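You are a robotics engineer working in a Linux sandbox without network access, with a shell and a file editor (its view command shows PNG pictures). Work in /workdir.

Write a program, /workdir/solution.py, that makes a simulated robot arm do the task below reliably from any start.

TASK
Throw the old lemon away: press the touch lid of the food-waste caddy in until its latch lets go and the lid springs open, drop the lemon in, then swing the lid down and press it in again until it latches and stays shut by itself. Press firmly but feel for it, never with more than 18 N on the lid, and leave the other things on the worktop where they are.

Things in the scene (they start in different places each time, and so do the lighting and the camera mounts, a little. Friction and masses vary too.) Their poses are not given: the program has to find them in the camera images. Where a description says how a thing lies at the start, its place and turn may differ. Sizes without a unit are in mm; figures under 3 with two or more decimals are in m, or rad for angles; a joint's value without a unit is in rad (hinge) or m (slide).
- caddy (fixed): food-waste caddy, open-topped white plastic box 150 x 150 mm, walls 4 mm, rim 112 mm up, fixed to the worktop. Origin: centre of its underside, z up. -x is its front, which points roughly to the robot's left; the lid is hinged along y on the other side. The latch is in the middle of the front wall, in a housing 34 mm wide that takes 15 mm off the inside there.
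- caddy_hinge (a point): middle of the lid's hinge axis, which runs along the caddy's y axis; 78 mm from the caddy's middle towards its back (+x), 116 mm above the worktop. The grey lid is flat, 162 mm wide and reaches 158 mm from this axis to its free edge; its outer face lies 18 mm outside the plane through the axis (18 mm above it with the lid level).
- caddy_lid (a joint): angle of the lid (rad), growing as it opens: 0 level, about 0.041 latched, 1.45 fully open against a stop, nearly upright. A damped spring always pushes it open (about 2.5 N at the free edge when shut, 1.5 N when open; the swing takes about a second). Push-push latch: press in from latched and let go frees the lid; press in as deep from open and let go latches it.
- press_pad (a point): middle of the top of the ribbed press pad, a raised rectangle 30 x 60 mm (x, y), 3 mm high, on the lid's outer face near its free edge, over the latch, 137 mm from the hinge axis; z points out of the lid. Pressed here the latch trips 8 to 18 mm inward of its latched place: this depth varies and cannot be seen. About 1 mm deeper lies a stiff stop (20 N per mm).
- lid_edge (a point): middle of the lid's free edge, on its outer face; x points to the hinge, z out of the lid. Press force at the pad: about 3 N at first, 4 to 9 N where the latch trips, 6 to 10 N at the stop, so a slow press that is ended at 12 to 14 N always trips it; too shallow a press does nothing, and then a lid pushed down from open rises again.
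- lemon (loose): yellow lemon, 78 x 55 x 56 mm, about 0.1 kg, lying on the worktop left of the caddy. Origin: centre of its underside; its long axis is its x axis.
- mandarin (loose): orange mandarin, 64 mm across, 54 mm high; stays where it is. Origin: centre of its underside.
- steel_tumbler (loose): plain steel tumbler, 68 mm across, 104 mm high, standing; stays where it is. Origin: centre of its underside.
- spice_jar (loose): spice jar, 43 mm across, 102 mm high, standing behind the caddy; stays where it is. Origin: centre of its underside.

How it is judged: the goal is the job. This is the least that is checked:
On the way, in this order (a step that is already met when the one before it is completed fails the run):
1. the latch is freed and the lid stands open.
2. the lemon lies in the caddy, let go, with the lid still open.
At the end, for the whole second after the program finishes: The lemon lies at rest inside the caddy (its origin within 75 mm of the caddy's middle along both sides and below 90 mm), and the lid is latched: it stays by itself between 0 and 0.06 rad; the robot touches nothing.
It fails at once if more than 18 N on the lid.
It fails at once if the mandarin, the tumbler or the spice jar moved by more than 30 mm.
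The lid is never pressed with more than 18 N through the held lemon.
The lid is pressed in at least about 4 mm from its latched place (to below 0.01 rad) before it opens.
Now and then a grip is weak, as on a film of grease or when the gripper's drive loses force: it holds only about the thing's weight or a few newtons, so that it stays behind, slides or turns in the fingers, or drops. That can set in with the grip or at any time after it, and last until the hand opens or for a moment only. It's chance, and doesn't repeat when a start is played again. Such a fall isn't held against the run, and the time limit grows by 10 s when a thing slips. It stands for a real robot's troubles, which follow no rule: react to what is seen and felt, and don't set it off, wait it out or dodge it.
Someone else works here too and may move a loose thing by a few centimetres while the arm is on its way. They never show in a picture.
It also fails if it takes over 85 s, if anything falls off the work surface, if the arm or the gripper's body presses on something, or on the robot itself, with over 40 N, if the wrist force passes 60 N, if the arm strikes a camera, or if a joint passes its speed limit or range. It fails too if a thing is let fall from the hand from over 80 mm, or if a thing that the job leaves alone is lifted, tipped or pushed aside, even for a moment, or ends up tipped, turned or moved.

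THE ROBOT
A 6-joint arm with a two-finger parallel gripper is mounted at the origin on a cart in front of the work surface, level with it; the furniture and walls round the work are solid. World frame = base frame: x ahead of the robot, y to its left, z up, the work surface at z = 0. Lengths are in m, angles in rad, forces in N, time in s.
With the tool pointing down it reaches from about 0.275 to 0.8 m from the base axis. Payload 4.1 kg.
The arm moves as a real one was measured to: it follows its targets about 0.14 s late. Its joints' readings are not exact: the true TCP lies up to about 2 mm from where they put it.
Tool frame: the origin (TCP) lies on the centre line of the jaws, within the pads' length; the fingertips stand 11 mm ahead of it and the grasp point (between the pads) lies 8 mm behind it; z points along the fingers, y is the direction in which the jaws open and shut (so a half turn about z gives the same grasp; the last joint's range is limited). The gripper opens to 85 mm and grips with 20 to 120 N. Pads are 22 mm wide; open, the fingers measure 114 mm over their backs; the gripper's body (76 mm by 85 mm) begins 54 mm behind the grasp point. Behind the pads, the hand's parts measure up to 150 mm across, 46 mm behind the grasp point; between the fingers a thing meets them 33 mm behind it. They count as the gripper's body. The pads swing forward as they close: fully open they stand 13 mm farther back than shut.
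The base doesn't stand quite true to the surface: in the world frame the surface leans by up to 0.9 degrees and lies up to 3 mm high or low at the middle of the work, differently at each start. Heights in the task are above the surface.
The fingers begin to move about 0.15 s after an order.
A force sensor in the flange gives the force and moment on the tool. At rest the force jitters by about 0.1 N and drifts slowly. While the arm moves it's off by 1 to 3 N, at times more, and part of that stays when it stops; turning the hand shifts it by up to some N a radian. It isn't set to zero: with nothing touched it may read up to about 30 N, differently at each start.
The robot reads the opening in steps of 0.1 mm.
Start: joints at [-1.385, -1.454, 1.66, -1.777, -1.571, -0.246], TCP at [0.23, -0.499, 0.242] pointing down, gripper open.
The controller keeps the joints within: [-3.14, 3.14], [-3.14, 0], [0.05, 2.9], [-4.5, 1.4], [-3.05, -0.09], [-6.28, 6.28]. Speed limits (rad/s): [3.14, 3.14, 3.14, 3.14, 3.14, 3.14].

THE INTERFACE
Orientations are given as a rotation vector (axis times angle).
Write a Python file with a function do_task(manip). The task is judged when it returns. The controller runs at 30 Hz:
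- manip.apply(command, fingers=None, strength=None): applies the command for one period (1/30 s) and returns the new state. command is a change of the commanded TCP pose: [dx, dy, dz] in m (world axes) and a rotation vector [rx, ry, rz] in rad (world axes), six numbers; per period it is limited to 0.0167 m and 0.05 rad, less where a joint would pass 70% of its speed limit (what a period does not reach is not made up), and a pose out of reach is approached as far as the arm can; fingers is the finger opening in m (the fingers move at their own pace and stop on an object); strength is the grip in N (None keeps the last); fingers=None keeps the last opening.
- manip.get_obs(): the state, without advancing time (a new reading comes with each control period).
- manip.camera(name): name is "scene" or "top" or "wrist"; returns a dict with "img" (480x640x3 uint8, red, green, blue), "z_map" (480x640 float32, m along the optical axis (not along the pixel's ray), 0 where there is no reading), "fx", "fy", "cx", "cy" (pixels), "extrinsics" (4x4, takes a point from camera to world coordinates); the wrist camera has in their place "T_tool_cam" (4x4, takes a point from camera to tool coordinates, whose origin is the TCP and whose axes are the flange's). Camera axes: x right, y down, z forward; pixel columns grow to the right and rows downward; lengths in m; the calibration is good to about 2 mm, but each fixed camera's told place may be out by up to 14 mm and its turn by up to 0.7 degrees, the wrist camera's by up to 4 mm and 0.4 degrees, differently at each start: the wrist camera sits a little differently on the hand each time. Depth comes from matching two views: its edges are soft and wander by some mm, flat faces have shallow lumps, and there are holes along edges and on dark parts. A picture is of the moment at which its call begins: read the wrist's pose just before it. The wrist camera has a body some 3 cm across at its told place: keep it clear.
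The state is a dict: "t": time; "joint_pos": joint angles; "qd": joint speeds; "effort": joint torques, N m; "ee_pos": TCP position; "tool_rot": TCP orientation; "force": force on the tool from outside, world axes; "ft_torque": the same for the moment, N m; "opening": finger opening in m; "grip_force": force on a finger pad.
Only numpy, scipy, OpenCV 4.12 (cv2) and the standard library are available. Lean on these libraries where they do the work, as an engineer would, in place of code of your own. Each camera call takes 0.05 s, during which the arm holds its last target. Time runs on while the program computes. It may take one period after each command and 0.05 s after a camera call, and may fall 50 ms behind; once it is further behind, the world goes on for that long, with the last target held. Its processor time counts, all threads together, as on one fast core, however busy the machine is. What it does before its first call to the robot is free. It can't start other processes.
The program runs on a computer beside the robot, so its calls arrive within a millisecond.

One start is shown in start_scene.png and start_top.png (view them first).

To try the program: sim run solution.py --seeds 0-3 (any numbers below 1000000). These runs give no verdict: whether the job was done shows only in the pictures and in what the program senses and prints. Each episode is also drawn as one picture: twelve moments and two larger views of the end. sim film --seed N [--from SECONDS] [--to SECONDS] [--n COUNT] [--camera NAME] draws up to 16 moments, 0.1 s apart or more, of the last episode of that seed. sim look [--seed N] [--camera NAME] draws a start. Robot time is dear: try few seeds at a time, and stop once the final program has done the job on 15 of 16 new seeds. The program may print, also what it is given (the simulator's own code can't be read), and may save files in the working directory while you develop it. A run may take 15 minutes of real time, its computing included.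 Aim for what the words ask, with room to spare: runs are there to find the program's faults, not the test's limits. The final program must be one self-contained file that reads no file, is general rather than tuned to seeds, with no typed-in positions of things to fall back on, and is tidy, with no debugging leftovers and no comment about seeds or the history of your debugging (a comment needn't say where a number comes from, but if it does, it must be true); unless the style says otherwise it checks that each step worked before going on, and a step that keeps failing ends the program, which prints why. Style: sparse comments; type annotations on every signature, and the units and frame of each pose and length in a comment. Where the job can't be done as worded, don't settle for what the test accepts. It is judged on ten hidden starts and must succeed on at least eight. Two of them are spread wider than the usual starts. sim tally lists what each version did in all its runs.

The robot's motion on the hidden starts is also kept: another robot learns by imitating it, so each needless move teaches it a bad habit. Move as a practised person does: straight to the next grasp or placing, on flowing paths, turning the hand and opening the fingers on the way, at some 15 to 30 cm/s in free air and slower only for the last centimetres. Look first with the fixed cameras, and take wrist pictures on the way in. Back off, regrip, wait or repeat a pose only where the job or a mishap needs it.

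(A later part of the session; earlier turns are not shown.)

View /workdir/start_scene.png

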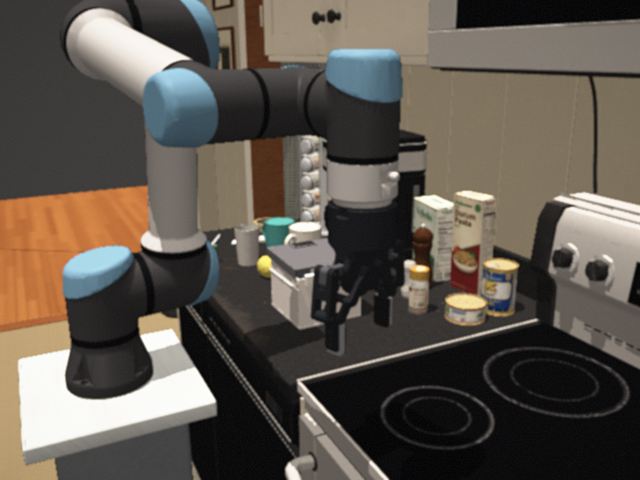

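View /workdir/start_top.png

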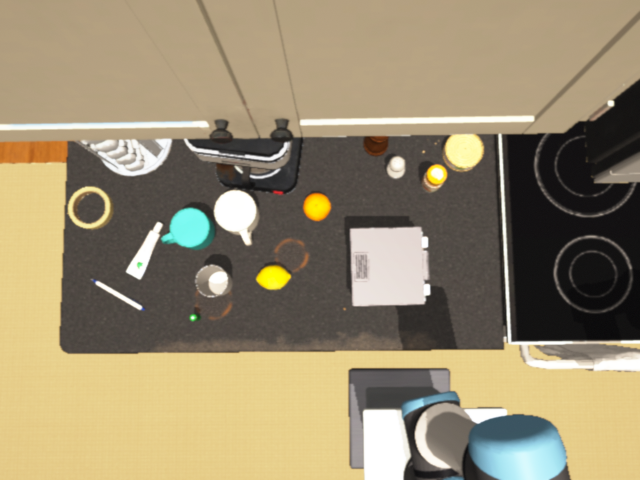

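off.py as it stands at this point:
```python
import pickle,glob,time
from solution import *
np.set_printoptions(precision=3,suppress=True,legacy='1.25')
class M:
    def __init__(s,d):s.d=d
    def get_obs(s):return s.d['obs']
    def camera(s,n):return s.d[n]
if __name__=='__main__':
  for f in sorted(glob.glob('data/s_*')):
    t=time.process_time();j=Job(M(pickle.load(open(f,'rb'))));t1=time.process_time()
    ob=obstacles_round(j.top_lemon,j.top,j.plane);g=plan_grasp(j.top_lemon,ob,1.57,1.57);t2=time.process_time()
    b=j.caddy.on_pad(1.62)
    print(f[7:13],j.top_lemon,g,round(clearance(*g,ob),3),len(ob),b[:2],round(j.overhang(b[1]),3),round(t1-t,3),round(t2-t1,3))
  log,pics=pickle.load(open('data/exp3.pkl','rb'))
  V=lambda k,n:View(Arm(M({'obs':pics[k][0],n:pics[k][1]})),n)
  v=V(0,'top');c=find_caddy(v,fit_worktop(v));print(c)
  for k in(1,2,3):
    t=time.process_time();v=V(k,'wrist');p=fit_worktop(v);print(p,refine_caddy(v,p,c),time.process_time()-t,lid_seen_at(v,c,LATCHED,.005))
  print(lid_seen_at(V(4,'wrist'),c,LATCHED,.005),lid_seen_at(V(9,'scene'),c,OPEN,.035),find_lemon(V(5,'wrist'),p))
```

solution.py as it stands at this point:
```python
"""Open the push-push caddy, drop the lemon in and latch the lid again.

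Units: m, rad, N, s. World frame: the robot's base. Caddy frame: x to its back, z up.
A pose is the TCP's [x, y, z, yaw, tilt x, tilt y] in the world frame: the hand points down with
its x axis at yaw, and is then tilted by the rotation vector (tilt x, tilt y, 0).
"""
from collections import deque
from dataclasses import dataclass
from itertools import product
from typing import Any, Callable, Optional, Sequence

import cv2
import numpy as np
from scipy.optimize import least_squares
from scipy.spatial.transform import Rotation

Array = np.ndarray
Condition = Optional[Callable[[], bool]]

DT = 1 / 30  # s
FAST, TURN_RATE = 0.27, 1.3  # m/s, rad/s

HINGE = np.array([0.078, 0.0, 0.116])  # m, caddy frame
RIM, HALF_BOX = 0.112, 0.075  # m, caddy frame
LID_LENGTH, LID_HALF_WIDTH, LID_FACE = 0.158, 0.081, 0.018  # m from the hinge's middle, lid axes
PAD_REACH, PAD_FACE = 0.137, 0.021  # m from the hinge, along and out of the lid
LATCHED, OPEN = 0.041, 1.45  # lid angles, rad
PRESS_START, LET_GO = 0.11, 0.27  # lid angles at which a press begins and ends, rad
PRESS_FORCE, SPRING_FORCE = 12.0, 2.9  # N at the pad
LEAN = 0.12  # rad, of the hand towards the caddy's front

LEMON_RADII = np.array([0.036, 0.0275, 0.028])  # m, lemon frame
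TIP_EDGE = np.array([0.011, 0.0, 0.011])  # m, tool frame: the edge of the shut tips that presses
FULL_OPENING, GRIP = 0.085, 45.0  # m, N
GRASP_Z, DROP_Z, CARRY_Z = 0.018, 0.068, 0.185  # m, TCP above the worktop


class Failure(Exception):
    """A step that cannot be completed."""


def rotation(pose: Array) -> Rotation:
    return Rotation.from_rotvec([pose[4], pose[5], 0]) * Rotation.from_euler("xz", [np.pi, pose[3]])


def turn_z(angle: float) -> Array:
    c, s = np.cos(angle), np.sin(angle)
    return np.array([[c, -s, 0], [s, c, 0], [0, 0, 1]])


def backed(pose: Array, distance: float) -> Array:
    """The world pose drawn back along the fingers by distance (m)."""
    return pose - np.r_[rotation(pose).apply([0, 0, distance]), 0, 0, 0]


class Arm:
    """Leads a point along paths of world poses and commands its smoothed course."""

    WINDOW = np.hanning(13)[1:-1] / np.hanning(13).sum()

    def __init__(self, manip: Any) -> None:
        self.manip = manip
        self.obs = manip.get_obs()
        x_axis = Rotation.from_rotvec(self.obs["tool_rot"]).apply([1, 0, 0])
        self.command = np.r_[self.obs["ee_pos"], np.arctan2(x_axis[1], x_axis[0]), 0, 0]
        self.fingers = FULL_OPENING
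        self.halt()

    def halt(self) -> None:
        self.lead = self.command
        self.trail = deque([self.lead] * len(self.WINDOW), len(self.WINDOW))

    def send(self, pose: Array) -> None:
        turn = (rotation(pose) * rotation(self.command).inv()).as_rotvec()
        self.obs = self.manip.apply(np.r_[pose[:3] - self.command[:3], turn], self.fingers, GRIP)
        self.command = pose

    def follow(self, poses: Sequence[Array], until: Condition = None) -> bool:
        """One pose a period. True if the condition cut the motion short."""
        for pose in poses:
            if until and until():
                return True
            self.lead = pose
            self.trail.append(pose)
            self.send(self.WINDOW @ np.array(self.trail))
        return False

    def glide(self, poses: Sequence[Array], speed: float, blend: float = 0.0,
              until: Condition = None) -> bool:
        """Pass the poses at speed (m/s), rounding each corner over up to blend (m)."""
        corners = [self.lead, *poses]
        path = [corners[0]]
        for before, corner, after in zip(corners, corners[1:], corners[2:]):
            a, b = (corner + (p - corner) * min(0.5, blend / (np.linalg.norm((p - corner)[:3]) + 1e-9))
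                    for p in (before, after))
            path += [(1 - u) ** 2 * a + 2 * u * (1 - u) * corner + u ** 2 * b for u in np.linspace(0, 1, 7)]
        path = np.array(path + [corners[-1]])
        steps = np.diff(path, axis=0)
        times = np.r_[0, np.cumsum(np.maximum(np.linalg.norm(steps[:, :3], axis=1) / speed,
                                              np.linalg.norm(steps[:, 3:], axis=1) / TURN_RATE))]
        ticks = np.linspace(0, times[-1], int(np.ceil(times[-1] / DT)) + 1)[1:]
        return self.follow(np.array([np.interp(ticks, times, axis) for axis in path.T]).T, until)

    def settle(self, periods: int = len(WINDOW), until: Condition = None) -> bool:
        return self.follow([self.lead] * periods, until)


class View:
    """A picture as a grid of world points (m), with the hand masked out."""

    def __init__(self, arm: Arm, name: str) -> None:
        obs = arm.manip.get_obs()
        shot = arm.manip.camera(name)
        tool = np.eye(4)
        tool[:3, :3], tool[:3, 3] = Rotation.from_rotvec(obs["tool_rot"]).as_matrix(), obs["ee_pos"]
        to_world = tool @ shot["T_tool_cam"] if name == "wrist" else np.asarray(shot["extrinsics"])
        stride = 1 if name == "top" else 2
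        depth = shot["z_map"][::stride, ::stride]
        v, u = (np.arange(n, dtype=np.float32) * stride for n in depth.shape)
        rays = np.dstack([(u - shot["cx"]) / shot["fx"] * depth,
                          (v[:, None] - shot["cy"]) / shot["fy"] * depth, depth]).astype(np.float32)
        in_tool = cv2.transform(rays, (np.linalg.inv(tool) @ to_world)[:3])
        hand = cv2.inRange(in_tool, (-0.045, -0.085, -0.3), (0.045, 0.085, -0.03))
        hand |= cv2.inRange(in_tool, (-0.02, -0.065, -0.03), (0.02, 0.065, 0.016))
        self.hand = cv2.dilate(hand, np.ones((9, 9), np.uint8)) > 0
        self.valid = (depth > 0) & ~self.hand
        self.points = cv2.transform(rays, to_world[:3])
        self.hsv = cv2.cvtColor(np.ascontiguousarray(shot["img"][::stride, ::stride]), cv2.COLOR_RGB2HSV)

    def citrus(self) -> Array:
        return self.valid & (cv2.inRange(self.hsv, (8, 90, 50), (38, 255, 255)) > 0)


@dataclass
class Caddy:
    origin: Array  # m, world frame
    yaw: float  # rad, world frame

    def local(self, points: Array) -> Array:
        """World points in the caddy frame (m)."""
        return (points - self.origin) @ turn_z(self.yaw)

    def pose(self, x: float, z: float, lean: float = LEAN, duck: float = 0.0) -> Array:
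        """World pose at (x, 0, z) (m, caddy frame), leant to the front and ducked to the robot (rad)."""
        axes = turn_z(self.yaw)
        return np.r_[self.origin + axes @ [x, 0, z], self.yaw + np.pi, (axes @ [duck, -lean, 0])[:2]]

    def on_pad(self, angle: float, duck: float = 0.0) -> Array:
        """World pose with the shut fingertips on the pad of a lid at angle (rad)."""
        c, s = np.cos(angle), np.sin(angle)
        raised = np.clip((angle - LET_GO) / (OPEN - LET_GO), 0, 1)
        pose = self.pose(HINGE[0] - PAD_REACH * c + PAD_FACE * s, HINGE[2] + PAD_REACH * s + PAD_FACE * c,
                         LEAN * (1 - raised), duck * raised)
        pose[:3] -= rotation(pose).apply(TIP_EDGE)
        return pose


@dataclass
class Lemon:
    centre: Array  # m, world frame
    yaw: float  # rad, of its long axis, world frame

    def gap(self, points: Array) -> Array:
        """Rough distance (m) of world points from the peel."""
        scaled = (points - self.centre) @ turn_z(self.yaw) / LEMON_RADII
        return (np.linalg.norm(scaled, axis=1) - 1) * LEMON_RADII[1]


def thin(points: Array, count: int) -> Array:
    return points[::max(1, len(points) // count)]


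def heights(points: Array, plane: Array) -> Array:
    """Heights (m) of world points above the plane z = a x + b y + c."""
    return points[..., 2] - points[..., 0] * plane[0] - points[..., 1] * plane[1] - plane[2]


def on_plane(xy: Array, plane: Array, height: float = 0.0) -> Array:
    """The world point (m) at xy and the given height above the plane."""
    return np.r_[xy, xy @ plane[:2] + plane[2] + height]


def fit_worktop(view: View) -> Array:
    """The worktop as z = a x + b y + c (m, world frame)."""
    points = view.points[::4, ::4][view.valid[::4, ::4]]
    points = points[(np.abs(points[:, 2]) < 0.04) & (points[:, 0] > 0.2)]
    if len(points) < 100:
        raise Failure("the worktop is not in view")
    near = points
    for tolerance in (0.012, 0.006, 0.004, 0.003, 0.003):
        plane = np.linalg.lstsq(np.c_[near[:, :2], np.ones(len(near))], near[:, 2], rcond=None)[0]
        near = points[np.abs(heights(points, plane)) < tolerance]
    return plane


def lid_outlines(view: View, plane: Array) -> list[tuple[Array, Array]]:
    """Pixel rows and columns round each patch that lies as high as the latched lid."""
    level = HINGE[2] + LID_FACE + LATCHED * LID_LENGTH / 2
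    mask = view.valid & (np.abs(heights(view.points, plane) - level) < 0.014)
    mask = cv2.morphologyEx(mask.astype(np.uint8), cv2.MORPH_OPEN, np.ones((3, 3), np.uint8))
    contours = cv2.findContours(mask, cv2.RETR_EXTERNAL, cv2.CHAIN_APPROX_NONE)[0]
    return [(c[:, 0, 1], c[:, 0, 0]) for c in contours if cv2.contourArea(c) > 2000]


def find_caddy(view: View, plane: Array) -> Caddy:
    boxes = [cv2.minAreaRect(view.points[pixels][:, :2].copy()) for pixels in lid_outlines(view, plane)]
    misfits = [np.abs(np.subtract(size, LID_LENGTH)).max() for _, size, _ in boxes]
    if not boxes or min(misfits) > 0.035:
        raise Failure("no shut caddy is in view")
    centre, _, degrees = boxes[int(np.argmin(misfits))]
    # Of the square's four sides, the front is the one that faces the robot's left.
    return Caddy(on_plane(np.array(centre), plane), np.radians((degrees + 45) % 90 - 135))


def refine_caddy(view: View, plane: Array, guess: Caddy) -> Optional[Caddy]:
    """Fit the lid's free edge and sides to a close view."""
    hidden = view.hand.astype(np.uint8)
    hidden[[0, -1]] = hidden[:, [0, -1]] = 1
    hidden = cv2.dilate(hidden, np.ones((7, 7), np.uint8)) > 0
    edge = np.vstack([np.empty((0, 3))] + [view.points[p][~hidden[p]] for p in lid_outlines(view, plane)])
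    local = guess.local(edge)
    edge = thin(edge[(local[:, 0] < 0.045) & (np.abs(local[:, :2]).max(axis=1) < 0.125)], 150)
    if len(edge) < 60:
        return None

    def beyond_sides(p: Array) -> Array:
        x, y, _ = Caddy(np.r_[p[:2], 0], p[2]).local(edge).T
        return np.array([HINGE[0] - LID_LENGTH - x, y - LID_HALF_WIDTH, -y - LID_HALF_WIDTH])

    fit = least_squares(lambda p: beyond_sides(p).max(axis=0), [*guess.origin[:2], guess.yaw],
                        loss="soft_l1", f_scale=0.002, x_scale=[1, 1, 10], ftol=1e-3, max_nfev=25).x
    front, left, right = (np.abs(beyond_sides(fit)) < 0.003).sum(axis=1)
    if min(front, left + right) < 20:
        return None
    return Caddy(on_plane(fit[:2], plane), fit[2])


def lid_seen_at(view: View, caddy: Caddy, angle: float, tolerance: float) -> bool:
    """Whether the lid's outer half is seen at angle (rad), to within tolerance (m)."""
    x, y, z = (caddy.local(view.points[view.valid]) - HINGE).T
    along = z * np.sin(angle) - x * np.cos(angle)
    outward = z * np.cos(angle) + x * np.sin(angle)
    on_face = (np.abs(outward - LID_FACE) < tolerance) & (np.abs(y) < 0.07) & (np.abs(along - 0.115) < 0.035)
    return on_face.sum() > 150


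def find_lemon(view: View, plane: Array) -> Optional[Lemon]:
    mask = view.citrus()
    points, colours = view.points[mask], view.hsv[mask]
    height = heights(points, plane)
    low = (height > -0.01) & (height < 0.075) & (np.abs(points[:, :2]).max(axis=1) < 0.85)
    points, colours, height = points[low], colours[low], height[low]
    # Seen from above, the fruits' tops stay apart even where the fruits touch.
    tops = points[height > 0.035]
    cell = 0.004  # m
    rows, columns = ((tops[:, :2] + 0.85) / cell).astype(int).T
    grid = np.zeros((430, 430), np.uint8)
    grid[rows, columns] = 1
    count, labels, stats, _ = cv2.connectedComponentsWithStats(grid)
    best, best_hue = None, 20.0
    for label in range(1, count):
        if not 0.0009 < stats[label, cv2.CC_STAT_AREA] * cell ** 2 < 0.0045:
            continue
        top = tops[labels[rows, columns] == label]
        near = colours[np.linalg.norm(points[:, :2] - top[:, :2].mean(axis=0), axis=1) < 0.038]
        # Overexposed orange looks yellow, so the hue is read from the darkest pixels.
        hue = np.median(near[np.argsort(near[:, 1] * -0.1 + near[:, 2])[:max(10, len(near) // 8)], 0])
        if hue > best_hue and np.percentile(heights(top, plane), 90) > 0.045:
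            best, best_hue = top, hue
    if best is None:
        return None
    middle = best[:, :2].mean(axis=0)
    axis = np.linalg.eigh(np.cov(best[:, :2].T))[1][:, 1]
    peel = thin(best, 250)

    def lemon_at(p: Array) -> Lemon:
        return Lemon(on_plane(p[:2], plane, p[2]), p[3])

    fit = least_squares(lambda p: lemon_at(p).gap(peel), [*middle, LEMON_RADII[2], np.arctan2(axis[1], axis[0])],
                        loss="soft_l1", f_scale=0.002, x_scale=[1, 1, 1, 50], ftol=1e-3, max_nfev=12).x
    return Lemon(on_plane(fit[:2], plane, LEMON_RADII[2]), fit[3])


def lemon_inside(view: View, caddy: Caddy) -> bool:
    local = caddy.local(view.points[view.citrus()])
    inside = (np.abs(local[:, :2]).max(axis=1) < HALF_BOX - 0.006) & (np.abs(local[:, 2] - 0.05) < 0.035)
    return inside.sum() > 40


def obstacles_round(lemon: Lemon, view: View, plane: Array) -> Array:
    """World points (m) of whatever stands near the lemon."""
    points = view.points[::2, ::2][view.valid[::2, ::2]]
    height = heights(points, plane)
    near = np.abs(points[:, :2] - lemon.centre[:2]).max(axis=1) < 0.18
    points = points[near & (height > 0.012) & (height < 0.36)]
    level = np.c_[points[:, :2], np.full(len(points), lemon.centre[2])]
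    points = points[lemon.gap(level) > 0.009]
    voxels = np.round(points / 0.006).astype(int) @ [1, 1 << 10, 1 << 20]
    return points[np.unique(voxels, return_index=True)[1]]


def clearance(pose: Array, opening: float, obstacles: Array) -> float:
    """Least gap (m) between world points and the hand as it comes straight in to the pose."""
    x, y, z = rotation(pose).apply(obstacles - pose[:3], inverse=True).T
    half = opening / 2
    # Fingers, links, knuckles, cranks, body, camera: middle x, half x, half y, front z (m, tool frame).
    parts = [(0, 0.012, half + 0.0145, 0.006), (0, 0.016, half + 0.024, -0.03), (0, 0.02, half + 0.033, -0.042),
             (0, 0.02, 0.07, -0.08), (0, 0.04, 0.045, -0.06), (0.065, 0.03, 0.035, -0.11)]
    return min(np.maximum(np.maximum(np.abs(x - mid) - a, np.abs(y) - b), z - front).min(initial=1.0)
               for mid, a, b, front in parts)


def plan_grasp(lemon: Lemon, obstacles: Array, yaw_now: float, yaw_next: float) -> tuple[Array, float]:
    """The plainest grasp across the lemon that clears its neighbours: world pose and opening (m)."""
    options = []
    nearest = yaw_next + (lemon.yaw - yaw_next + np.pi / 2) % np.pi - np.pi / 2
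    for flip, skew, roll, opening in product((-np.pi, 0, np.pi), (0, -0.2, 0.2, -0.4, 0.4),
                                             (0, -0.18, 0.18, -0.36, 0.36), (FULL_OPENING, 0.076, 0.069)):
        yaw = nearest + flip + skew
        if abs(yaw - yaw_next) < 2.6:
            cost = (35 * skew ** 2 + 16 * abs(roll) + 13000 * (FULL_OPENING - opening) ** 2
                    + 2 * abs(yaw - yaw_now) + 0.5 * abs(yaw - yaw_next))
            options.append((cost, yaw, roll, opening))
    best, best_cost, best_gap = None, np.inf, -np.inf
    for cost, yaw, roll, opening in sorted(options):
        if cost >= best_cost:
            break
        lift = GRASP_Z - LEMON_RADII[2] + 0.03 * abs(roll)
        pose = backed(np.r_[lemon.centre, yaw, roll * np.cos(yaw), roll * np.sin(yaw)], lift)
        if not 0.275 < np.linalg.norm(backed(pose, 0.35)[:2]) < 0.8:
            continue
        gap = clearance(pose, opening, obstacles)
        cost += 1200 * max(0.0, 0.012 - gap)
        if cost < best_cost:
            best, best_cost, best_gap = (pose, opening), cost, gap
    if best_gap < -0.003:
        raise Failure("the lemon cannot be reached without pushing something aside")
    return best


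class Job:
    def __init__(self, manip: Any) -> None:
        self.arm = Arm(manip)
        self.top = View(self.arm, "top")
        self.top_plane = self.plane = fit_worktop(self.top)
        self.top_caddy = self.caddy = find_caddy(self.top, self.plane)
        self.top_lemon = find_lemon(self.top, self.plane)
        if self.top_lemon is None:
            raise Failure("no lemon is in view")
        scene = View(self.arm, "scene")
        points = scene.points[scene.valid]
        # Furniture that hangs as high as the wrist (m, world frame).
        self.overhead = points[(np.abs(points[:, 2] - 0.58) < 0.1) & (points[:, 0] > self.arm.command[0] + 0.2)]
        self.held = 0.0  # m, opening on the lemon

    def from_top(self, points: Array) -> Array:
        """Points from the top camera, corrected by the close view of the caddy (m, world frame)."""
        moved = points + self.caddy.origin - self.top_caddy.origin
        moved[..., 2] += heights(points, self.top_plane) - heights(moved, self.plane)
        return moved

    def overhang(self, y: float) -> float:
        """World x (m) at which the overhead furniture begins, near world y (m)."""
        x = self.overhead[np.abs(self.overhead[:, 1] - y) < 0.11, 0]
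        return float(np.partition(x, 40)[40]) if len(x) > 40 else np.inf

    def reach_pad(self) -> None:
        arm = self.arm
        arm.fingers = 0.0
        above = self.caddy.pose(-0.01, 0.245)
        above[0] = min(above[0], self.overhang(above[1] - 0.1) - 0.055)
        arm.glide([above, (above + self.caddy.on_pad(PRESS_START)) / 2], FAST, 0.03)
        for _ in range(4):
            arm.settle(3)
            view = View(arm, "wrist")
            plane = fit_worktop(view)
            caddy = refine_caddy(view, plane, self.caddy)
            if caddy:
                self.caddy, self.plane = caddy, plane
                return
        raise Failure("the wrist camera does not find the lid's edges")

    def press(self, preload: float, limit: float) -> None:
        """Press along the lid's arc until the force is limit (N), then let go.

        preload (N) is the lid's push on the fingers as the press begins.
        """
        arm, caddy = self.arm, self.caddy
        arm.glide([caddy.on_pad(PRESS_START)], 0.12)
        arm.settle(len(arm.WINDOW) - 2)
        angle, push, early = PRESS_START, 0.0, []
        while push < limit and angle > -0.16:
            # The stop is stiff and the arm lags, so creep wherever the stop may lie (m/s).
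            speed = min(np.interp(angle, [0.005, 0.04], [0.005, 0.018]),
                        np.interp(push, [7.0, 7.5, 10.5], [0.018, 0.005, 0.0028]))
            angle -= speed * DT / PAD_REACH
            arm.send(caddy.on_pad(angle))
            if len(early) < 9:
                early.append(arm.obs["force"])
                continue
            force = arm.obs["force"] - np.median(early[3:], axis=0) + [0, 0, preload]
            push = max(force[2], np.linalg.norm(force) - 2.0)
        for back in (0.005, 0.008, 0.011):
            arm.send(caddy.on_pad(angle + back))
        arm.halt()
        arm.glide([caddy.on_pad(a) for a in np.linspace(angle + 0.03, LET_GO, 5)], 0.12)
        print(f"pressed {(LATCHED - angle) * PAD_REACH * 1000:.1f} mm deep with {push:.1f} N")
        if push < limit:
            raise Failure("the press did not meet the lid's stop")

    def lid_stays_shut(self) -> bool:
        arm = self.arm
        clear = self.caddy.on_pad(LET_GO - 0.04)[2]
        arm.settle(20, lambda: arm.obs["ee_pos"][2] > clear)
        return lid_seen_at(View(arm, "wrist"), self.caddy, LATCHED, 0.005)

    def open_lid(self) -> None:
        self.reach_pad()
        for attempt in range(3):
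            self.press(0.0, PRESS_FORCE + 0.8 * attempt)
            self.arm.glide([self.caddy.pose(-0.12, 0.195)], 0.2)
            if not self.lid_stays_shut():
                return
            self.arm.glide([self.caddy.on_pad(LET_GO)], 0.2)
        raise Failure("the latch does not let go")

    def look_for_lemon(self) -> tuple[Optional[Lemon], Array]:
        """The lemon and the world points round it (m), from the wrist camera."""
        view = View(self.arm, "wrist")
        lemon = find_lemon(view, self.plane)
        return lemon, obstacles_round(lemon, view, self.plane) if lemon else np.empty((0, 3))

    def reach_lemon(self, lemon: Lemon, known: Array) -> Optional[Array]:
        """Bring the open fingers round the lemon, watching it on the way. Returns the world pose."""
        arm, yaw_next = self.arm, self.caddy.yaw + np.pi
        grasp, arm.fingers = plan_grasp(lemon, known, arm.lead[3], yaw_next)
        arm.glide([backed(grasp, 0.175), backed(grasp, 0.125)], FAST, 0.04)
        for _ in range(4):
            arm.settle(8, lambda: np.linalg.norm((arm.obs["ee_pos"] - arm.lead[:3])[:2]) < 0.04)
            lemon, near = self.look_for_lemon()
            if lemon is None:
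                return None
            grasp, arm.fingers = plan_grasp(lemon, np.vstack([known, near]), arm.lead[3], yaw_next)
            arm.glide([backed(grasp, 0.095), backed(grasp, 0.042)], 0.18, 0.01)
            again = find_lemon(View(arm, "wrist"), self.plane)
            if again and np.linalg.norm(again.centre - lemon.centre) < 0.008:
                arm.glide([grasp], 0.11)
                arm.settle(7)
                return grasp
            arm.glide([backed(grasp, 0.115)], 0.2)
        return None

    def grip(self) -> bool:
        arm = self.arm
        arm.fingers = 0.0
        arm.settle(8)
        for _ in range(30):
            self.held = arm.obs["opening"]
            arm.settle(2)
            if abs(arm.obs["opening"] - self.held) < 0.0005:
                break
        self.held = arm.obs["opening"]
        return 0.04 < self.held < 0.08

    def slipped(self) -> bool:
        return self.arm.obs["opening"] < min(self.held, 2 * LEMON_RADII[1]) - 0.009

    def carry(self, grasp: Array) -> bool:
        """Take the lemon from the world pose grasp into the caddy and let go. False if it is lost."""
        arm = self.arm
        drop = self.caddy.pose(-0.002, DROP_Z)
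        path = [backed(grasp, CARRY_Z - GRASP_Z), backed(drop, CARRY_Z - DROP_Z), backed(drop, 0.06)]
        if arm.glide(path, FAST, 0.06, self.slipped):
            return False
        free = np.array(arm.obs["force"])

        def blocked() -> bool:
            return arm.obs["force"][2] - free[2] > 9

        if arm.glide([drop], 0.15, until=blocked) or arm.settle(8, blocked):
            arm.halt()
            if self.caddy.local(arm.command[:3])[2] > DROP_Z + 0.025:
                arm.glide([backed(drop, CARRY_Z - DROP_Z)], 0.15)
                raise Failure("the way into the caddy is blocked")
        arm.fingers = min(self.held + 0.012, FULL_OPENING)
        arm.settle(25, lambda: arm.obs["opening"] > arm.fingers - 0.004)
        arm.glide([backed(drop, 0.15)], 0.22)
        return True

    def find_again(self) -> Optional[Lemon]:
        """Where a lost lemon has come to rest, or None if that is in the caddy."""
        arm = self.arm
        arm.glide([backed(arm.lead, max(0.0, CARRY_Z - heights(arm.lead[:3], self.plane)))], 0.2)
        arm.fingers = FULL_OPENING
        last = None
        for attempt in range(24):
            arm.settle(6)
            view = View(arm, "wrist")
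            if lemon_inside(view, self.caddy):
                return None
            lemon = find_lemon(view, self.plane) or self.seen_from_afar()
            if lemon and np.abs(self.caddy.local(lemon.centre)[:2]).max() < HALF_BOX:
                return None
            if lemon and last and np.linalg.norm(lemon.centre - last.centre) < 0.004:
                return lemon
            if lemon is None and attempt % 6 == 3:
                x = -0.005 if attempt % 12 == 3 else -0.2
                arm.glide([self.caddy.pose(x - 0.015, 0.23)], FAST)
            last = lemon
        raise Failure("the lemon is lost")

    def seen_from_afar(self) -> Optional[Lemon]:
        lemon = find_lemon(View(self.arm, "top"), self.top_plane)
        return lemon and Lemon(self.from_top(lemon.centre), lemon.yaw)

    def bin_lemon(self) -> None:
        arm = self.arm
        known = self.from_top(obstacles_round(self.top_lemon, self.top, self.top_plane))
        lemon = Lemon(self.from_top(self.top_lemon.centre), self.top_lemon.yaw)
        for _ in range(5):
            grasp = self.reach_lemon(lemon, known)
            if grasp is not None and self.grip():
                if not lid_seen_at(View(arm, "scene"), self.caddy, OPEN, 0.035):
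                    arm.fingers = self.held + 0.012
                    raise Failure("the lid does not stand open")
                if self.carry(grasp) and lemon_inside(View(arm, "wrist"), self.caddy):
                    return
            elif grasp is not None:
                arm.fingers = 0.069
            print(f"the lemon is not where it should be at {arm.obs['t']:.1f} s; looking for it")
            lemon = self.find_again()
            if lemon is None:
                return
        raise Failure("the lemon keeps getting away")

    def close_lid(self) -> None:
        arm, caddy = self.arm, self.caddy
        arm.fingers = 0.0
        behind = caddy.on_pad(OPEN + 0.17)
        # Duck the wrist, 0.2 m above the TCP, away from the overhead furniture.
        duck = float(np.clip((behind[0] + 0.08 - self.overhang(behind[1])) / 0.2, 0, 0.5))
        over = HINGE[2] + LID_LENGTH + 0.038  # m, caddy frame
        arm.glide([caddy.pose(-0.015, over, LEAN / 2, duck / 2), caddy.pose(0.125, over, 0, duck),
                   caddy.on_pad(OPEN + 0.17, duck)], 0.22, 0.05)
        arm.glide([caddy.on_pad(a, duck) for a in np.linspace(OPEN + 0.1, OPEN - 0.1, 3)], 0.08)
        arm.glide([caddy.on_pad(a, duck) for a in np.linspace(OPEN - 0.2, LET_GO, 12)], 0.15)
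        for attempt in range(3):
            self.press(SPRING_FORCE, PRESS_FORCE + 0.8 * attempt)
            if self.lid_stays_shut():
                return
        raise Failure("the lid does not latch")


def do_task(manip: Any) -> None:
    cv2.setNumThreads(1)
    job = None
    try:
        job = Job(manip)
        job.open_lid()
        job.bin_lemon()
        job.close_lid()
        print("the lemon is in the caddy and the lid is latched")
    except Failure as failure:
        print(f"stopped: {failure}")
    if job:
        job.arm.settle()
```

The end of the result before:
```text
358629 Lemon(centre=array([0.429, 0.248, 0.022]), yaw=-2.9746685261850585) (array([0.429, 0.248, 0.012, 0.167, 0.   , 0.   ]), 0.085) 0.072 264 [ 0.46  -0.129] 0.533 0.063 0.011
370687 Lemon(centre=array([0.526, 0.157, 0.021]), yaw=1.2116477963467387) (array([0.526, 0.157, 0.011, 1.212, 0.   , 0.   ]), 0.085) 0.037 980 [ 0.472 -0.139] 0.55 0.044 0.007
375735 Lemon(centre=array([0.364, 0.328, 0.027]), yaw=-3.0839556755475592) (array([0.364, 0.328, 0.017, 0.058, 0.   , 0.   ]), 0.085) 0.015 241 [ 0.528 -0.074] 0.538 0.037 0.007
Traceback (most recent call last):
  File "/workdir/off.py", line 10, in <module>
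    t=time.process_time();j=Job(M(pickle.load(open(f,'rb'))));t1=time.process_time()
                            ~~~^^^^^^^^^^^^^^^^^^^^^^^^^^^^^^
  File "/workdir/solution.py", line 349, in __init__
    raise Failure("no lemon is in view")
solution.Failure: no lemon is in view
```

```bash
cd /workdir; cat > v5.py <<'E'
from off import *
for f in sorted(glob.glob('data/s_*')):
    view=View(Arm(M(pickle.load(open(f,'rb')))),'top');plane=fit_worktop(view)
    mask=view.citrus();p,c=view.points[mask],view.hsv[mask];h=heights(p,plane)
    low=(h>-.01)&(h<.075)&(abs(p[:,:2]).max(1)<.85);p,c,h=p[low],c[low],h[low]
    for th in(.035,.025):
      tops=p[h>th];r,k=((tops[:,:2]+.85)/.004).astype(int).T;g=np.zeros((430,430),'u1');g[r,k]=1
      n,l,s,_=cv2.connectedComponentsWithStats(g);out=[]
      for i in range(1,n):
        if s[i,4]<30:continue
        top=tops[l[r,k]==i];near=c[np.linalg.norm(p[:,:2]-top[:,:2].mean(0),axis=1)<.038]
        out.append((top.mean(0)[:2],round(s[i,4]*16e-6,4),np.median(near[np.argsort(near[:,2])[:len(near)//8],0]),np.percentile(near[:,0],20),round(np.percentile(heights(top,plane),90),3)))
      print(f[7:13],out)
E
python3 v5.py
```

```text
358629 [(array([0.429, 0.246], dtype=float32), 0.0029, 22.0, 24.0, 0.06), (array([0.6 , 0.24], dtype=float32), 0.0024, 13.0, 16.0, 0.052), (array([ 0.63 , -0.052], dtype=float32), 0.0005, 14.0, 13.0, 0.073), (array([0.675, 0.464], dtype=float32), 0.0009, 10.0, 11.0, 0.053), (array([ 0.723, -0.074], dtype=float32), 0.0023, 19.0, 20.0, 0.048), (array([0.722, 0.12 ], dtype=float32), 0.0006, 11.0, 10.0, 0.069)]
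358629 [(array([0.43 , 0.246], dtype=float32), 0.0034, 22.0, 24.0, 0.059), (array([0.601, 0.241], dtype=float32), 0.0031, 13.0, 16.0, 0.052), (array([ 0.63 , -0.052], dtype=float32), 0.0006, 13.0, 13.0, 0.072), (array([0.675, 0.465], dtype=float32), 0.001, 10.0, 11.0, 0.05), (array([ 0.714, -0.077], dtype=float32), 0.0045, 19.0, 20.0, 0.039), (array([0.722, 0.12 ], dtype=float32), 0.0007, 11.0, 10.0, 0.068)]
370687 [(array([0.524, 0.157], dtype=float32), 0.0023, 21.0, 25.0, 0.055), (array([0.62 , 0.278], dtype=float32), 0.0023, 13.0, 17.0, 0.053), (array([ 0.662, -0.043], dtype=float32), 0.0005, 15.0, 14.0, 0.072), (array([0.694, 0.462], dtype=float32), 0.0005, 10.0, 11.0, 0.057)]
370687 [(array([0.523, 0.157], dtype=float32), 0.0029, 21.0, 25.0, 0.054), (array([0.621, 0.278], dtype=float32), 0.0028, 13.0, 17.0, 0.053), (array([ 0.675, -0.044], dtype=float32), 0.0008, 15.5, 13.800000000000004, 0.071), (array([0.694, 0.462], dtype=float32), 0.0006, 10.0, 11.0, 0.057), (array([0.734, 0.12 ], dtype=float32), 0.0005, 11.0, 10.0, 0.064)]
375735 [(array([0.36 , 0.329], dtype=float32), 0.0021, 22.0, 25.0, 0.056), (array([0.6  , 0.281], dtype=float32), 0.0022, 13.0, 16.400000000000006, 0.052)]
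375735 [(array([0.36 , 0.329], dtype=float32), 0.0027, 22.0, 25.0, 0.055), (array([0.6  , 0.281], dtype=float32), 0.0028, 13.0, 16.0, 0.051), (array([0.683, 0.45 ], dtype=float32), 0.0005, 12.0, 12.0, 0.062), (array([ 0.71 , -0.077], dtype=float32), 0.0018, 16.5, 17.0, 0.056)]
376465 [(array([0.361, 0.232], dtype=float32), 0.0022, 20.0, 23.0, 0.054), (array([0.615, 0.243], dtype=float32), 0.0025, 13.0, 16.0, 0.049), (array([ 0.643, -0.053], dtype=float32), 0.0005, 17.0, 18.0, 0.073), (array([0.695, 0.457], dtype=float32), 0.0005, 9.0, 10.0, 0.061), (array([ 0.736, -0.062], dtype=float32), 0.0011, 16.0, 18.0, 0.055), (array([0.741, 0.118], dtype=float32), 0.0005, 11.0, 10.0, 0.064)]
376465 [(array([0.361, 0.232], dtype=float32), 0.0028, 19.5, 23.0, 0.053), (array([0.615, 0.244], dtype=float32), 0.0032, 13.0, 16.0, 0.049), (array([ 0.645, -0.056], dtype=float32), 0.0007, 17.0, 18.0, 0.072), (array([0.695, 0.459], dtype=float32), 0.0005, 9.0, 10.0, 0.06), (array([ 0.727, -0.081], dtype=float32), 0.0034, 17.0, 23.0, 0.041), (array([0.741, 0.119], dtype=float32), 0.0006, 11.0, 10.0, 0.063)]
378943 [(array([0.451, 0.222], dtype=float32), 0.0023, 22.0, 25.0, 0.051), (array([0.61 , 0.229], dtype=float32), 0.0019, 13.0, 16.0, 0.051)]
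378943 [(array([0.451, 0.222], dtype=float32), 0.0029, 22.0, 25.0, 0.05), (array([0.61 , 0.228], dtype=float32), 0.0023, 13.0, 16.0, 0.051), (array([0.691, 0.463], dtype=float32), 0.0006, 11.0, 11.0, 0.055), (array([ 0.717, -0.083], dtype=float32), 0.0009, 17.0, 18.0, 0.038)]
378996 [(array([0.57 , 0.315], dtype=float32), 0.0027, 21.0, 23.0, 0.054), (array([0.607, 0.233], dtype=float32), 0.0019, 14.0, 16.0, 0.052), (array([0.701, 0.465], dtype=float32), 0.0009, 15.0, 13.0, 0.057), (array([ 0.738, -0.06 ], dtype=float32), 0.0012, 18.0, 21.0, 0.058)]
378996 [(array([0.571, 0.316], dtype=float32), 0.0032, 21.0, 23.0, 0.053), (array([0.608, 0.233], dtype=float32), 0.0027, 14.0, 16.0, 0.051), (array([ 0.699, -0.019], dtype=float32), 0.0005, 15.5, 16.0, 0.073), (array([0.701, 0.466], dtype=float32), 0.0009, 15.0, 13.0, 0.057), (array([ 0.734, -0.074], dtype=float32), 0.0033, 18.0, 25.0, 0.039)]
387434 [(array([0.447, 0.295], dtype=float32), 0.0024, 22.0, 24.0, 0.056), (array([0.625, 0.271], dtype=float32), 0.002, 13.0, 15.0, 0.048), (array([0.706, 0.468], dtype=float32), 0.0006, 12.5, 11.0, 0.057)]
387434 [(array([0.448, 0.295], dtype=float32), 0.0028, 22.0, 24.0, 0.055), (array([0.623, 0.271], dtype=float32), 0.0028, 13.0, 15.0, 0.046), (array([0.707, 0.469], dtype=float32), 0.0006, 12.5, 11.0, 0.056), (array([ 0.74 , -0.039], dtype=float32), 0.0005, 17.0, 17.0, 0.035)]
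389946 [(array([0.389, 0.305], dtype=float32), 0.0019, 21.0, 24.0, 0.051), (array([0.589, 0.25 ], dtype=float32), 0.0024, 12.0, 15.0, 0.053)]
389946 [(array([0.389, 0.304], dtype=float32), 0.0025, 21.0, 24.0, 0.051), (array([0.589, 0.251], dtype=float32), 0.003, 12.0, 15.0, 0.052), (array([ 0.637, -0.012], dtype=float32), 0.0005, 17.0, 14.8, 0.074), (array([0.743, 0.118], dtype=float32), 0.0006, 12.0, 11.0, 0.068)]
398202 [(array([0.427, 0.382], dtype=float32), 0.0025, 20.0, 24.0, 0.053), (array([0.621, 0.292], dtype=float32), 0.0022, 12.0, 15.0, 0.052), (array([ 0.685, -0.009], dtype=float32), 0.0005, 15.0, 15.0, 0.07), (array([0.687, 0.467], dtype=float32), 0.0008, 15.0, 13.0, 0.056)]
398202 [(array([0.428, 0.381], dtype=float32), 0.0032, 20.0, 24.0, 0.053), (array([0.622, 0.291], dtype=float32), 0.0029, 12.0, 15.0, 0.051), (array([ 0.685, -0.009], dtype=float32), 0.0006, 15.0, 15.0, 0.07), (array([0.688, 0.469], dtype=float32), 0.0008, 15.0, 13.0, 0.056), (array([ 0.727, -0.106], dtype=float32), 0.0005, 17.0, 19.0, 0.034)]
400012 [(array([0.464, 0.174], dtype=float32), 0.0021, 22.0, 25.0, 0.051), (array([0.616, 0.223], dtype=float32), 0.0028, 13.0, 16.0, 0.055), (array([0.694, 0.46 ], dtype=float32), 0.0005, 13.0, 12.0, 0.061), (array([ 0.734, -0.083], dtype=float32), 0.0013, 20.0, 26.0, 0.058)]
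400012 [(array([0.465, 0.173], dtype=float32), 0.0026, 22.0, 25.0, 0.05), (array([0.615, 0.223], dtype=float32), 0.0032, 13.0, 16.0, 0.054), (array([ 0.662, -0.029], dtype=float32), 0.0006, 15.0, 14.0, 0.071), (array([0.694, 0.46 ], dtype=float32), 0.0005, 13.0, 12.0, 0.06), (array([ 0.728, -0.081], dtype=float32), 0.003, 19.0, 25.0, 0.039), (array([0.745, 0.12 ], dtype=float32), 0.0005, 11.0, 11.0, 0.062)]
405710 [(array([0.427, 0.404], dtype=float32), 0.0022, 22.0, 25.0, 0.053), (array([0.583, 0.221], dtype=float32), 0.0025, 13.0, 16.0, 0.052), (array([ 0.644, -0.035], dtype=float32), 0.0006, 14.5, 14.0, 0.072), (array([ 0.679, -0.053], dtype=float32), 0.0005, 18.0, 18.0, 0.065)]
405710 [(array([0.428, 0.405], dtype=float32), 0.0028, 22.0, 25.0, 0.052), (array([0.584, 0.221], dtype=float32), 0.0031, 13.0, 16.0, 0.052), (array([ 0.645, -0.035], dtype=float32), 0.0007, 14.5, 14.0, 0.071), (array([ 0.692, -0.049], dtype=float32), 0.0009, 18.0, 18.0, 0.061)]
407016 [(array([0.477, 0.227], dtype=float32), 0.0021, 21.0, 24.0, 0.052), (array([0.574, 0.28 ], dtype=float32), 0.0023, 13.0, 15.0, 0.056), (array([0.644, 0.017], dtype=float32), 0.0005, 16.0, 15.0, 0.072), (array([0.674, 0.478], dtype=float32), 0.0006, 15.0, 14.0, 0.06), (array([ 0.714, -0.057], dtype=float32), 0.0021, 17.0, 21.0, 0.052)]
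407016 [(array([0.478, 0.227], dtype=float32), 0.0027, 21.0, 24.0, 0.052), (array([0.574, 0.281], dtype=float32), 0.0029, 13.0, 15.0, 0.055), (array([0.644, 0.018], dtype=float32), 0.0006, 16.0, 15.0, 0.071), (array([0.674, 0.479], dtype=float32), 0.0006, 15.0, 14.0, 0.059), (array([ 0.713, -0.056], dtype=float32), 0.0032, 17.0, 20.80000000000001, 0.04)]
```

```bash
cd /workdir; python3 - <<'E'
s=open('solution.py').read()
s=s.replace('''cv2.COLOR_RGB2HSV)

    def citrus(self) -> Array:
        return self.valid & (cv2.inRange(self.hsv, (8, 90, 50), (38, 255, 255)) > 0)''','''cv2.COLOR_RGB2HSV)
        self.vivid = 150 if name == "top" else 85  # least saturation of peel in this camera

    def citrus(self) -> Array:
        return self.valid & (cv2.inRange(self.hsv, (8, self.vivid, 50), (38, 255, 255)) > 0)''')
s=s.replace("best, best_hue = None, 20.0","best, best_hue = None, 17.0")
s=s.replace("near[:, 1] * -0.1 + near[:, 2]","near[:, 2]")
s=s.replace("if not 0.0009 <","if not 0.0011 <")
open('solution.py','w').write(s)
E
sed -i 's/(.035,.025)/(.035,)/' v5.py; python3 v5.py | sed 's/array//g;s/, dtype=float32//g';OPENBLAS_NUM_THREADS=1 python3 off.py
```

```text
358629 [(([0.43 , 0.246]), 0.0029, 23.0, 25.0, 0.06), (([0.6 , 0.24]), 0.0024, 14.0, 16.0, 0.052), (([0.722, 0.12 ]), 0.0006, 11.0, 10.0, 0.069)]
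370687 [(([0.524, 0.157]), 0.0023, 22.0, 26.0, 0.055), (([0.62 , 0.278]), 0.0023, 14.0, 19.0, 0.053)]
375735 [(([0.36 , 0.329]), 0.0021, 23.0, 25.0, 0.056), (([0.6  , 0.281]), 0.0022, 14.0, 17.0, 0.052)]
376465 [(([0.361, 0.232]), 0.0022, 21.0, 24.0, 0.054), (([0.615, 0.243]), 0.0025, 14.0, 18.0, 0.049), (([ 0.643, -0.053]), 0.0005, 19.0, 20.0, 0.073), (([0.741, 0.118]), 0.0005, 11.0, 10.0, 0.064)]
378943 [(([0.451, 0.222]), 0.0023, 23.0, 26.0, 0.051), (([0.61 , 0.229]), 0.0019, 14.0, 17.0, 0.051)]
378996 [(([0.57 , 0.315]), 0.0026, 23.0, 24.0, 0.054), (([0.607, 0.233]), 0.0019, 14.0, 17.0, 0.052)]
387434 [(([0.447, 0.295]), 0.0024, 23.0, 25.0, 0.056), (([0.625, 0.271]), 0.002, 14.0, 16.0, 0.048)]
389946 [(([0.389, 0.305]), 0.0019, 23.0, 25.0, 0.051), (([0.589, 0.25 ]), 0.0024, 14.0, 16.0, 0.053)]
398202 [(([0.427, 0.382]), 0.0025, 23.0, 26.0, 0.053), (([0.621, 0.292]), 0.0022, 13.0, 17.0, 0.052)]
400012 [(([0.464, 0.174]), 0.0021, 23.0, 26.0, 0.051), (([0.616, 0.223]), 0.0028, 14.0, 17.0, 0.055)]
405710 [(([0.427, 0.404]), 0.0022, 23.0, 26.0, 0.053), (([0.583, 0.221]), 0.0025, 14.0, 17.0, 0.052)]
407016 [(([0.477, 0.227]), 0.0021, 22.0, 25.0, 0.052), (([0.574, 0.28 ]), 0.0023, 14.0, 17.0, 0.056)]
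358629 Lemon(centre=array([0.429, 0.248, 0.022]), yaw=-2.9766028566572826) (array([0.429, 0.248, 0.012, 0.165, 0.   , 0.   ]), 0.085) 0.072 265 [ 0.46  -0.129] 0.533 0.047 0.007
370687 Lemon(centre=array([0.526, 0.157, 0.021]), yaw=1.2116477963467387) (array([0.526, 0.157, 0.011, 1.212, 0.   , 0.   ]), 0.085) 0.037 980 [ 0.472 -0.139] 0.55 0.03 0.007
375735 Lemon(centre=array([0.364, 0.328, 0.027]), yaw=-3.0839556755475592) (array([0.364, 0.328, 0.017, 0.058, 0.   , 0.   ]), 0.085) 0.015 241 [ 0.528 -0.074] 0.538 0.04 0.01
376465 Lemon(centre=array([0.36 , 0.233, 0.035]), yaw=-2.6297568729774876) (array([0.36 , 0.233, 0.025, 0.512, 0.   , 0.   ]), 0.085) 0.037 546 [ 0.477 -0.07 ] 0.563 0.036 0.009
378943 Lemon(centre=array([0.451, 0.223, 0.033]), yaw=-2.2870692813398765) (array([0.451, 0.223, 0.023, 0.655, 0.   , 0.   ]), 0.085) 0.016 219 [ 0.438 -0.147] 0.541 0.04 0.01
378996 Lemon(centre=array([0.571, 0.316, 0.039]), yaw=-3.0102458437411275) (array([ 0.571,  0.316,  0.029,  3.073, -0.   ,  0.   ]), 0.076) 0.009 1267 [ 0.492 -0.128] 0.536 0.037 0.023
387434 Lemon(centre=array([0.447, 0.296, 0.028]), yaw=1.2880065887693006) (array([0.447, 0.296, 0.018, 1.288, 0.   , 0.   ]), 0.085) 0.034 1089 [0.458 0.008] 0.611 0.036 0.009
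389946 Lemon(centre=array([0.393, 0.307, 0.029]), yaw=0.7855370162267074) (array([0.393, 0.307, 0.019, 0.786, 0.   , 0.   ]), 0.085) 0.039 233 [ 0.47  -0.105] 0.551 0.037 0.01
398202 Lemon(centre=array([0.427, 0.384, 0.029]), yaw=2.131046119548933) (array([ 0.427,  0.384,  0.019,  2.131, -0.   ,  0.   ]), 0.085) 0.025 759 [ 0.43 -0.14] 0.554 0.037 0.01
400012 Lemon(centre=array([0.465, 0.174, 0.034]), yaw=-2.792618308505119) (array([0.465, 0.174, 0.024, 0.349, 0.   , 0.   ]), 0.085) 0.036 547 [ 0.482 -0.15 ] 0.549 0.04 0.01
405710 Lemon(centre=array([0.427, 0.405, 0.022]), yaw=1.5548705657770705) (array([0.427, 0.405, 0.012, 1.555, 0.   , 0.   ]), 0.085) 0.013 700 [ 0.465 -0.117] 0.546 0.037 0.01
407016 Lemon(centre=array([0.477, 0.227, 0.02 ]), yaw=2.3280928968970955) (array([ 0.477,  0.227,  0.01 ,  2.328, -0.   ,  0.   ]), 0.085) 0.012 806 [ 0.539 -0.096] 0.556 0.036 0.01
Caddy(origin=array([0.522, 0.043, 0.004]), yaw=-1.510907068655032)
[ 0.012 -0.014 -0.007] None 0.009518256000000003 True
[ 0.015 -0.008 -0.008] Caddy(origin=array([ 0.522,  0.048, -0.001]), yaw=-1.51242839802483) 0.009508654000000005 True
[ 0.015 -0.003 -0.009] Caddy(origin=array([ 0.521,  0.05 , -0.001]), yaw=-1.5145758224612598) 0.01300322899999995 True
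False True None
```

```bash
cd /workdir; python3 - <<'E'
s=open('solution.py').read()
s=s.replace("None, 17.0","None, 18.0")
s=s.replace('''plane: Array) -> Array:
    """World points (m) of whatever stands near the lemon."""''','''plane: Array, blur: float) -> Array:
    """World points (m) of whatever stands near the lemon, beyond the blur (m) of its own outline."""''')
s=s.replace("lemon.gap(level) > 0.009","lemon.gap(level) > blur").replace("view, self.plane) if lemon","view, self.plane, 0.009) if lemon").replace("self.top, self.top_plane))","self.top, self.top_plane, 0.022))")
open('solution.py','w').write(s)
E
sed -i 's/j.top,j.plane)/j.top,j.plane,.022)/' off.py; python3 off.py | cut -c75-170
cat > go.sh <<'E'
cat solution.py dbg_tail.py > dbg.py; sim run dbg.py --seeds $1
E
sh go.sh 0-2
```

```text
 (array([0.429, 0.248, 0.012, 0.165, 0.   , 0.   ]), 0.085) 0.072 265 [ 0.46  -0.129] 0.533 0.05
(array([0.526, 0.157, 0.011, 1.212, 0.   , 0.   ]), 0.085) 0.037 980 [ 0.472 -0.139] 0.55 0.042 
 (array([0.364, 0.328, 0.017, 0.058, 0.   , 0.   ]), 0.085) 0.015 241 [ 0.528 -0.074] 0.538 0.04
 (array([0.36 , 0.233, 0.025, 0.512, 0.   , 0.   ]), 0.085) 0.037 546 [ 0.477 -0.07 ] 0.563 0.03
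 (array([0.451, 0.223, 0.023, 0.855, 0.   , 0.   ]), 0.085) 0.051 218 [ 0.438 -0.147] 0.541 0.04
 (array([ 0.571,  0.316,  0.029,  3.073, -0.   ,  0.   ]), 0.076) 0.009 1267 [ 0.492 -0.128] 0.5
(array([0.447, 0.296, 0.018, 1.288, 0.   , 0.   ]), 0.085) 0.034 1089 [0.458 0.008] 0.611 0.034 
(array([0.393, 0.307, 0.019, 0.786, 0.   , 0.   ]), 0.085) 0.067 232 [ 0.47  -0.105] 0.551 0.038
array([ 0.427,  0.384,  0.019,  2.131, -0.   ,  0.   ]), 0.085) 0.025 759 [ 0.43 -0.14] 0.554 0.
(array([0.465, 0.174, 0.024, 0.349, 0.   , 0.   ]), 0.085) 0.036 547 [ 0.482 -0.15 ] 0.549 0.04 
(array([0.427, 0.405, 0.012, 1.555, 0.   , 0.   ]), 0.085) 0.013 700 [ 0.465 -0.117] 0.546 0.042
(array([ 0.477,  0.227,  0.01 ,  2.328, -0.   ,  0.   ]), 0.085) 0.012 806 [ 0.539 -0.096] 0.556


1.51242839802483) 0.011107897000000033 True
1.5145758224612598) 0.012324820000000125 True

seed 0: ran (23.32 s)
  peaks (forces smoothed over 0.04 s; joint_speed as a share of its limit): {'wrist_N': 15.52, 'joint_speed': 0.46}
  printed:
    0.05 find_caddy Caddy(origin=array([ 0.5197, -0.0403,  0.0045]), yaw=-1.9110152892105738)
    0.05 find_lemon Lemon(centre=array([0.4641, 0.1745, 0.0337]), yaw=-2.788783431028198)
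    2.42 refine_caddy Caddy(origin=array([ 0.5154, -0.0476,  0.0034]), yaw=-1.9135292099397212)
    pressed 18.5 mm deep with 12.3 N
    7.90 lid_seen_at False
    7.90 plan_grasp (array([0.4597, 0.1672, 0.0198, 0.3528, 0.    , 0.    ]), 0.085) 0.0368
    8.78 find_lemon Lemon(centre=array([0.4596, 0.1694, 0.0298]), yaw=-2.625483555639557)
    8.78 plan_grasp (array([0.4596, 0.1694, 0.0198, 0.5161, 0.    , 0.    ]), 0.085) 0.0321
    9.30 find_lemon Lemon(centre=array([0.4596, 0.1694, 0.0298]), yaw=-2.573635408622081)
    10.45 lid_seen_at True
    13.63 lemon_inside True
    pressed 19.3 mm deep with 12.5 N
    21.65 lid_seen_at True
    the lemon is in the caddy and the lid is latched
    log 400012
seed 1: stopped at 35.18 s: the program stopped with an error, or used up its computing time (35.18 s)
  peaks (forces smoothed over 0.04 s; joint_speed as a share of its limit): {'wrist_N': 14.57, 'joint_speed': 0.52}
  printed:
    Traceback (most recent call last):
      File "/workdir/dbg.py", line 590, in do_task
        pickle.dump((log,pics),open(f'data/r_{k}.pkl','wb'))
        ~~~~~~~~~~~^^^^^^^^^^^^^^^^^^^^^^^^^^^^^^^^^^^^^^^^^
    OSError: [Errno 27] File too large
    0.05 find_caddy Caddy(origin=array([ 0.5037,  0.0157, -0.0091]), yaw=-1.2744338684469672)
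    0.05 find_lemon Lemon(centre=array([0.4771, 0.2278, 0.0199]), yaw=2.355665673372771)
    2.72 refine_caddy Caddy(origin=array([ 0.5132, -0.0062,  0.0036]), yaw=-1.256750799589033)
    pressed 17.1 mm deep with 12.4 N
    7.73 lid_seen_at False
    7.73 plan_grasp (array([ 0.4866,  0.206 ,  0.0189,  2.3557, -0.    ,  0.    ]), 0.085) 0.0136
    8.32 find_lemon Lemon(centre=array([0.4875, 0.2055, 0.0289]), yaw=1.7259724183381087)
    8.32 plan_grasp (array([ 0.4875,  0.2055,  0.0189,  1.726 , -0.    ,  0.    ]), 0.085) 0.0133
    9.13 find_lemon Lemon(centre=array([0.4863, 0.207 , 0.0289]), yaw=1.8002941536961228)
    10.28 lid_seen_at True
    the lemon is not where it should be at 10.8 s; looking for it
    11.23 lemon_inside False
    11.23 find_lemon Lemon(centre=array([0.4867, 0.2103, 0.0288]), yaw=1.7047314763747234)
    11.48 lemon_inside False
    11.48 find_lemon None
    11.53 find_lemon None
    11.78 lemon_inside False
    11.78 find_lemon None
    11.83 find_lemon None
    12.08 lemon_inside False
    12.08 find_lemon None
    12.13 find_lemon None
    13.12 lemon_inside False
    13.12 find_lemon None
    13.17 find_lemon Lemon(centre=array([0.4779, 0.232 , 0.0199]), yaw=2.230443083361501)
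    13.42 lemon_inside False
    13.42 find_lemon None
    13.47 find_lemon Lemon(centre=array([0.4763, 0.2302, 0.0199]), yaw=2.4918773910628187)
    13.47 plan_grasp (array([ 0.4858,  0.2083,  0.0188,  2.4919, -0.    ,  0.    ]), 0.085) 0.0151
    14.42 find_lemon None
    the lemon is not where it should be at 14.4 s; looking for it
    14.90 lemon_inside False
    14.90 find_lemon None
    14.95 find_lemon None
    15.20 lemon_inside False
    15.20 find_lemon None
    15.25 find_lemon None
    15.50 lemon_inside False
    15.50 find_lemon None
    15.55 find_lemon None
    15.80 lemon_inside False
    15.80 find_lemon None
    15.85 find_lemon None
    16.87 lemon_inside False
    16.87 find_lemon None
    16.92 find_lemon Lemon(centre=array([0.4812, 0.2276, 0.0199]), yaw=2.236298161253436)
    17.17 lemon_inside False
    17.17 find_lemon None
    17.22 find_lemon Lemon(centre=array([0.4803, 0.2292, 0.0199]), yaw=1.3190174184010506)
    17.22 plan_grasp (array([0.4897, 0.2073, 0.0188, 1.319 , 0.    , 0.    ]), 0.085) 0.0254
    18.17 find_lemon None
    the lemon is not where it should be at 18.1 s; looking for it
    18.65 lemon_inside False
    18.65 find_lemon None
    18.70 find_lemon None
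    18.95 lemon_inside False
    18.95 find_lemon None
    19.00 find_lemon None
    19.25 lemon_inside False
    19.25 find_lemon None
    19.30 find_lemon None
    19.55 lemon_inside False
    19.55 find_lemon None
    19.60 find_lemon None
    20.62 lemon_inside False
    20.62 find_lemon None
    20.67 find_lemon Lemon(centre=array([0.4772, 0.228 , 0.0199]), yaw=2.3453668757799546)
    20.92 lemon_inside False
    20.92 find_lemon None
    20.97 find_lemon Lemon(centre=array([0.4792, 0.229 , 0.0199]), yaw=0.9956212619518314)
    20.97 plan_grasp (array([0.4886, 0.2071, 0.0188, 0.9956, 0.    , 0.    ]), 0.085) 0.0327
    21.92 find_lemon Lemon(centre=array([0.4864, 0.2122, 0.0288]), yaw=1.815822640826999)
    21.92 plan_grasp (array([ 0.4864,  0.2122,  0.0188,  1.8158, -0.    ,  0.    ]), 0.085) 0.0114
    22.87 find_lemon Lemon(centre=array([0.4865, 0.2107, 0.0288]), yaw=1.7740151442698537)
    24.02 lid_seen_at True
    27.17 lemon_inside True
    pressed 17.6 mm deep with 12.7 N
    34.82 lid_seen_at True
    the lemon is in the caddy and the lid is latched
    log 407016
seed 2: ran (25.28 s)
  peaks (forces smoothed over 0.04 s; joint_speed as a share of its limit): {'wrist_N': 13.87, 'joint_speed': 0.33}; upsets: ['lemon was moved 19 mm at 9.6 s']
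  printed:
    0.05 find_caddy Caddy(origin=array([ 0.5213, -0.0155,  0.0077]), yaw=-1.826382826087)
    0.05 find_lemon Lemon(centre=array([0.5707, 0.3165, 0.0395]), yaw=-3.10880070762486)
    2.48 refine_caddy Caddy(origin=array([ 0.5103, -0.0263, -0.0016]), yaw=-1.8701681492581235)
    pressed 20.4 mm deep with 12.2 N
    8.40 lid_seen_at False
    8.40 plan_grasp (array([ 0.5597,  0.3057,  0.0139,  2.9744, -0.    ,  0.    ]), 0.076) 0.0115
    9.92 find_lemon Lemon(centre=array([0.5844, 0.305 , 0.0241]), yaw=3.171594749394335)
    9.92 plan_grasp (array([ 0.5844,  0.305 ,  0.0141,  2.9716, -0.    ,  0.    ]), 0.076) 0.0005
    10.50 find_lemon Lemon(centre=array([0.5841, 0.3055, 0.0241]), yaw=3.031753480757404)
    11.58 lid_seen_at True
    15.27 lemon_inside True
    pressed 20.9 mm deep with 12.2 N
    23.62 lid_seen_at True
    the lemon is in the caddy and the lid is latched
    log 378996
seed 0 drawn, picture: /workdir/pics/film_16_0.png
seed 1 drawn, picture: /workdir/pics/film_16_1.png
seed 2 drawn, picture: /workdir/pics/film_16_2.png
3 run
```

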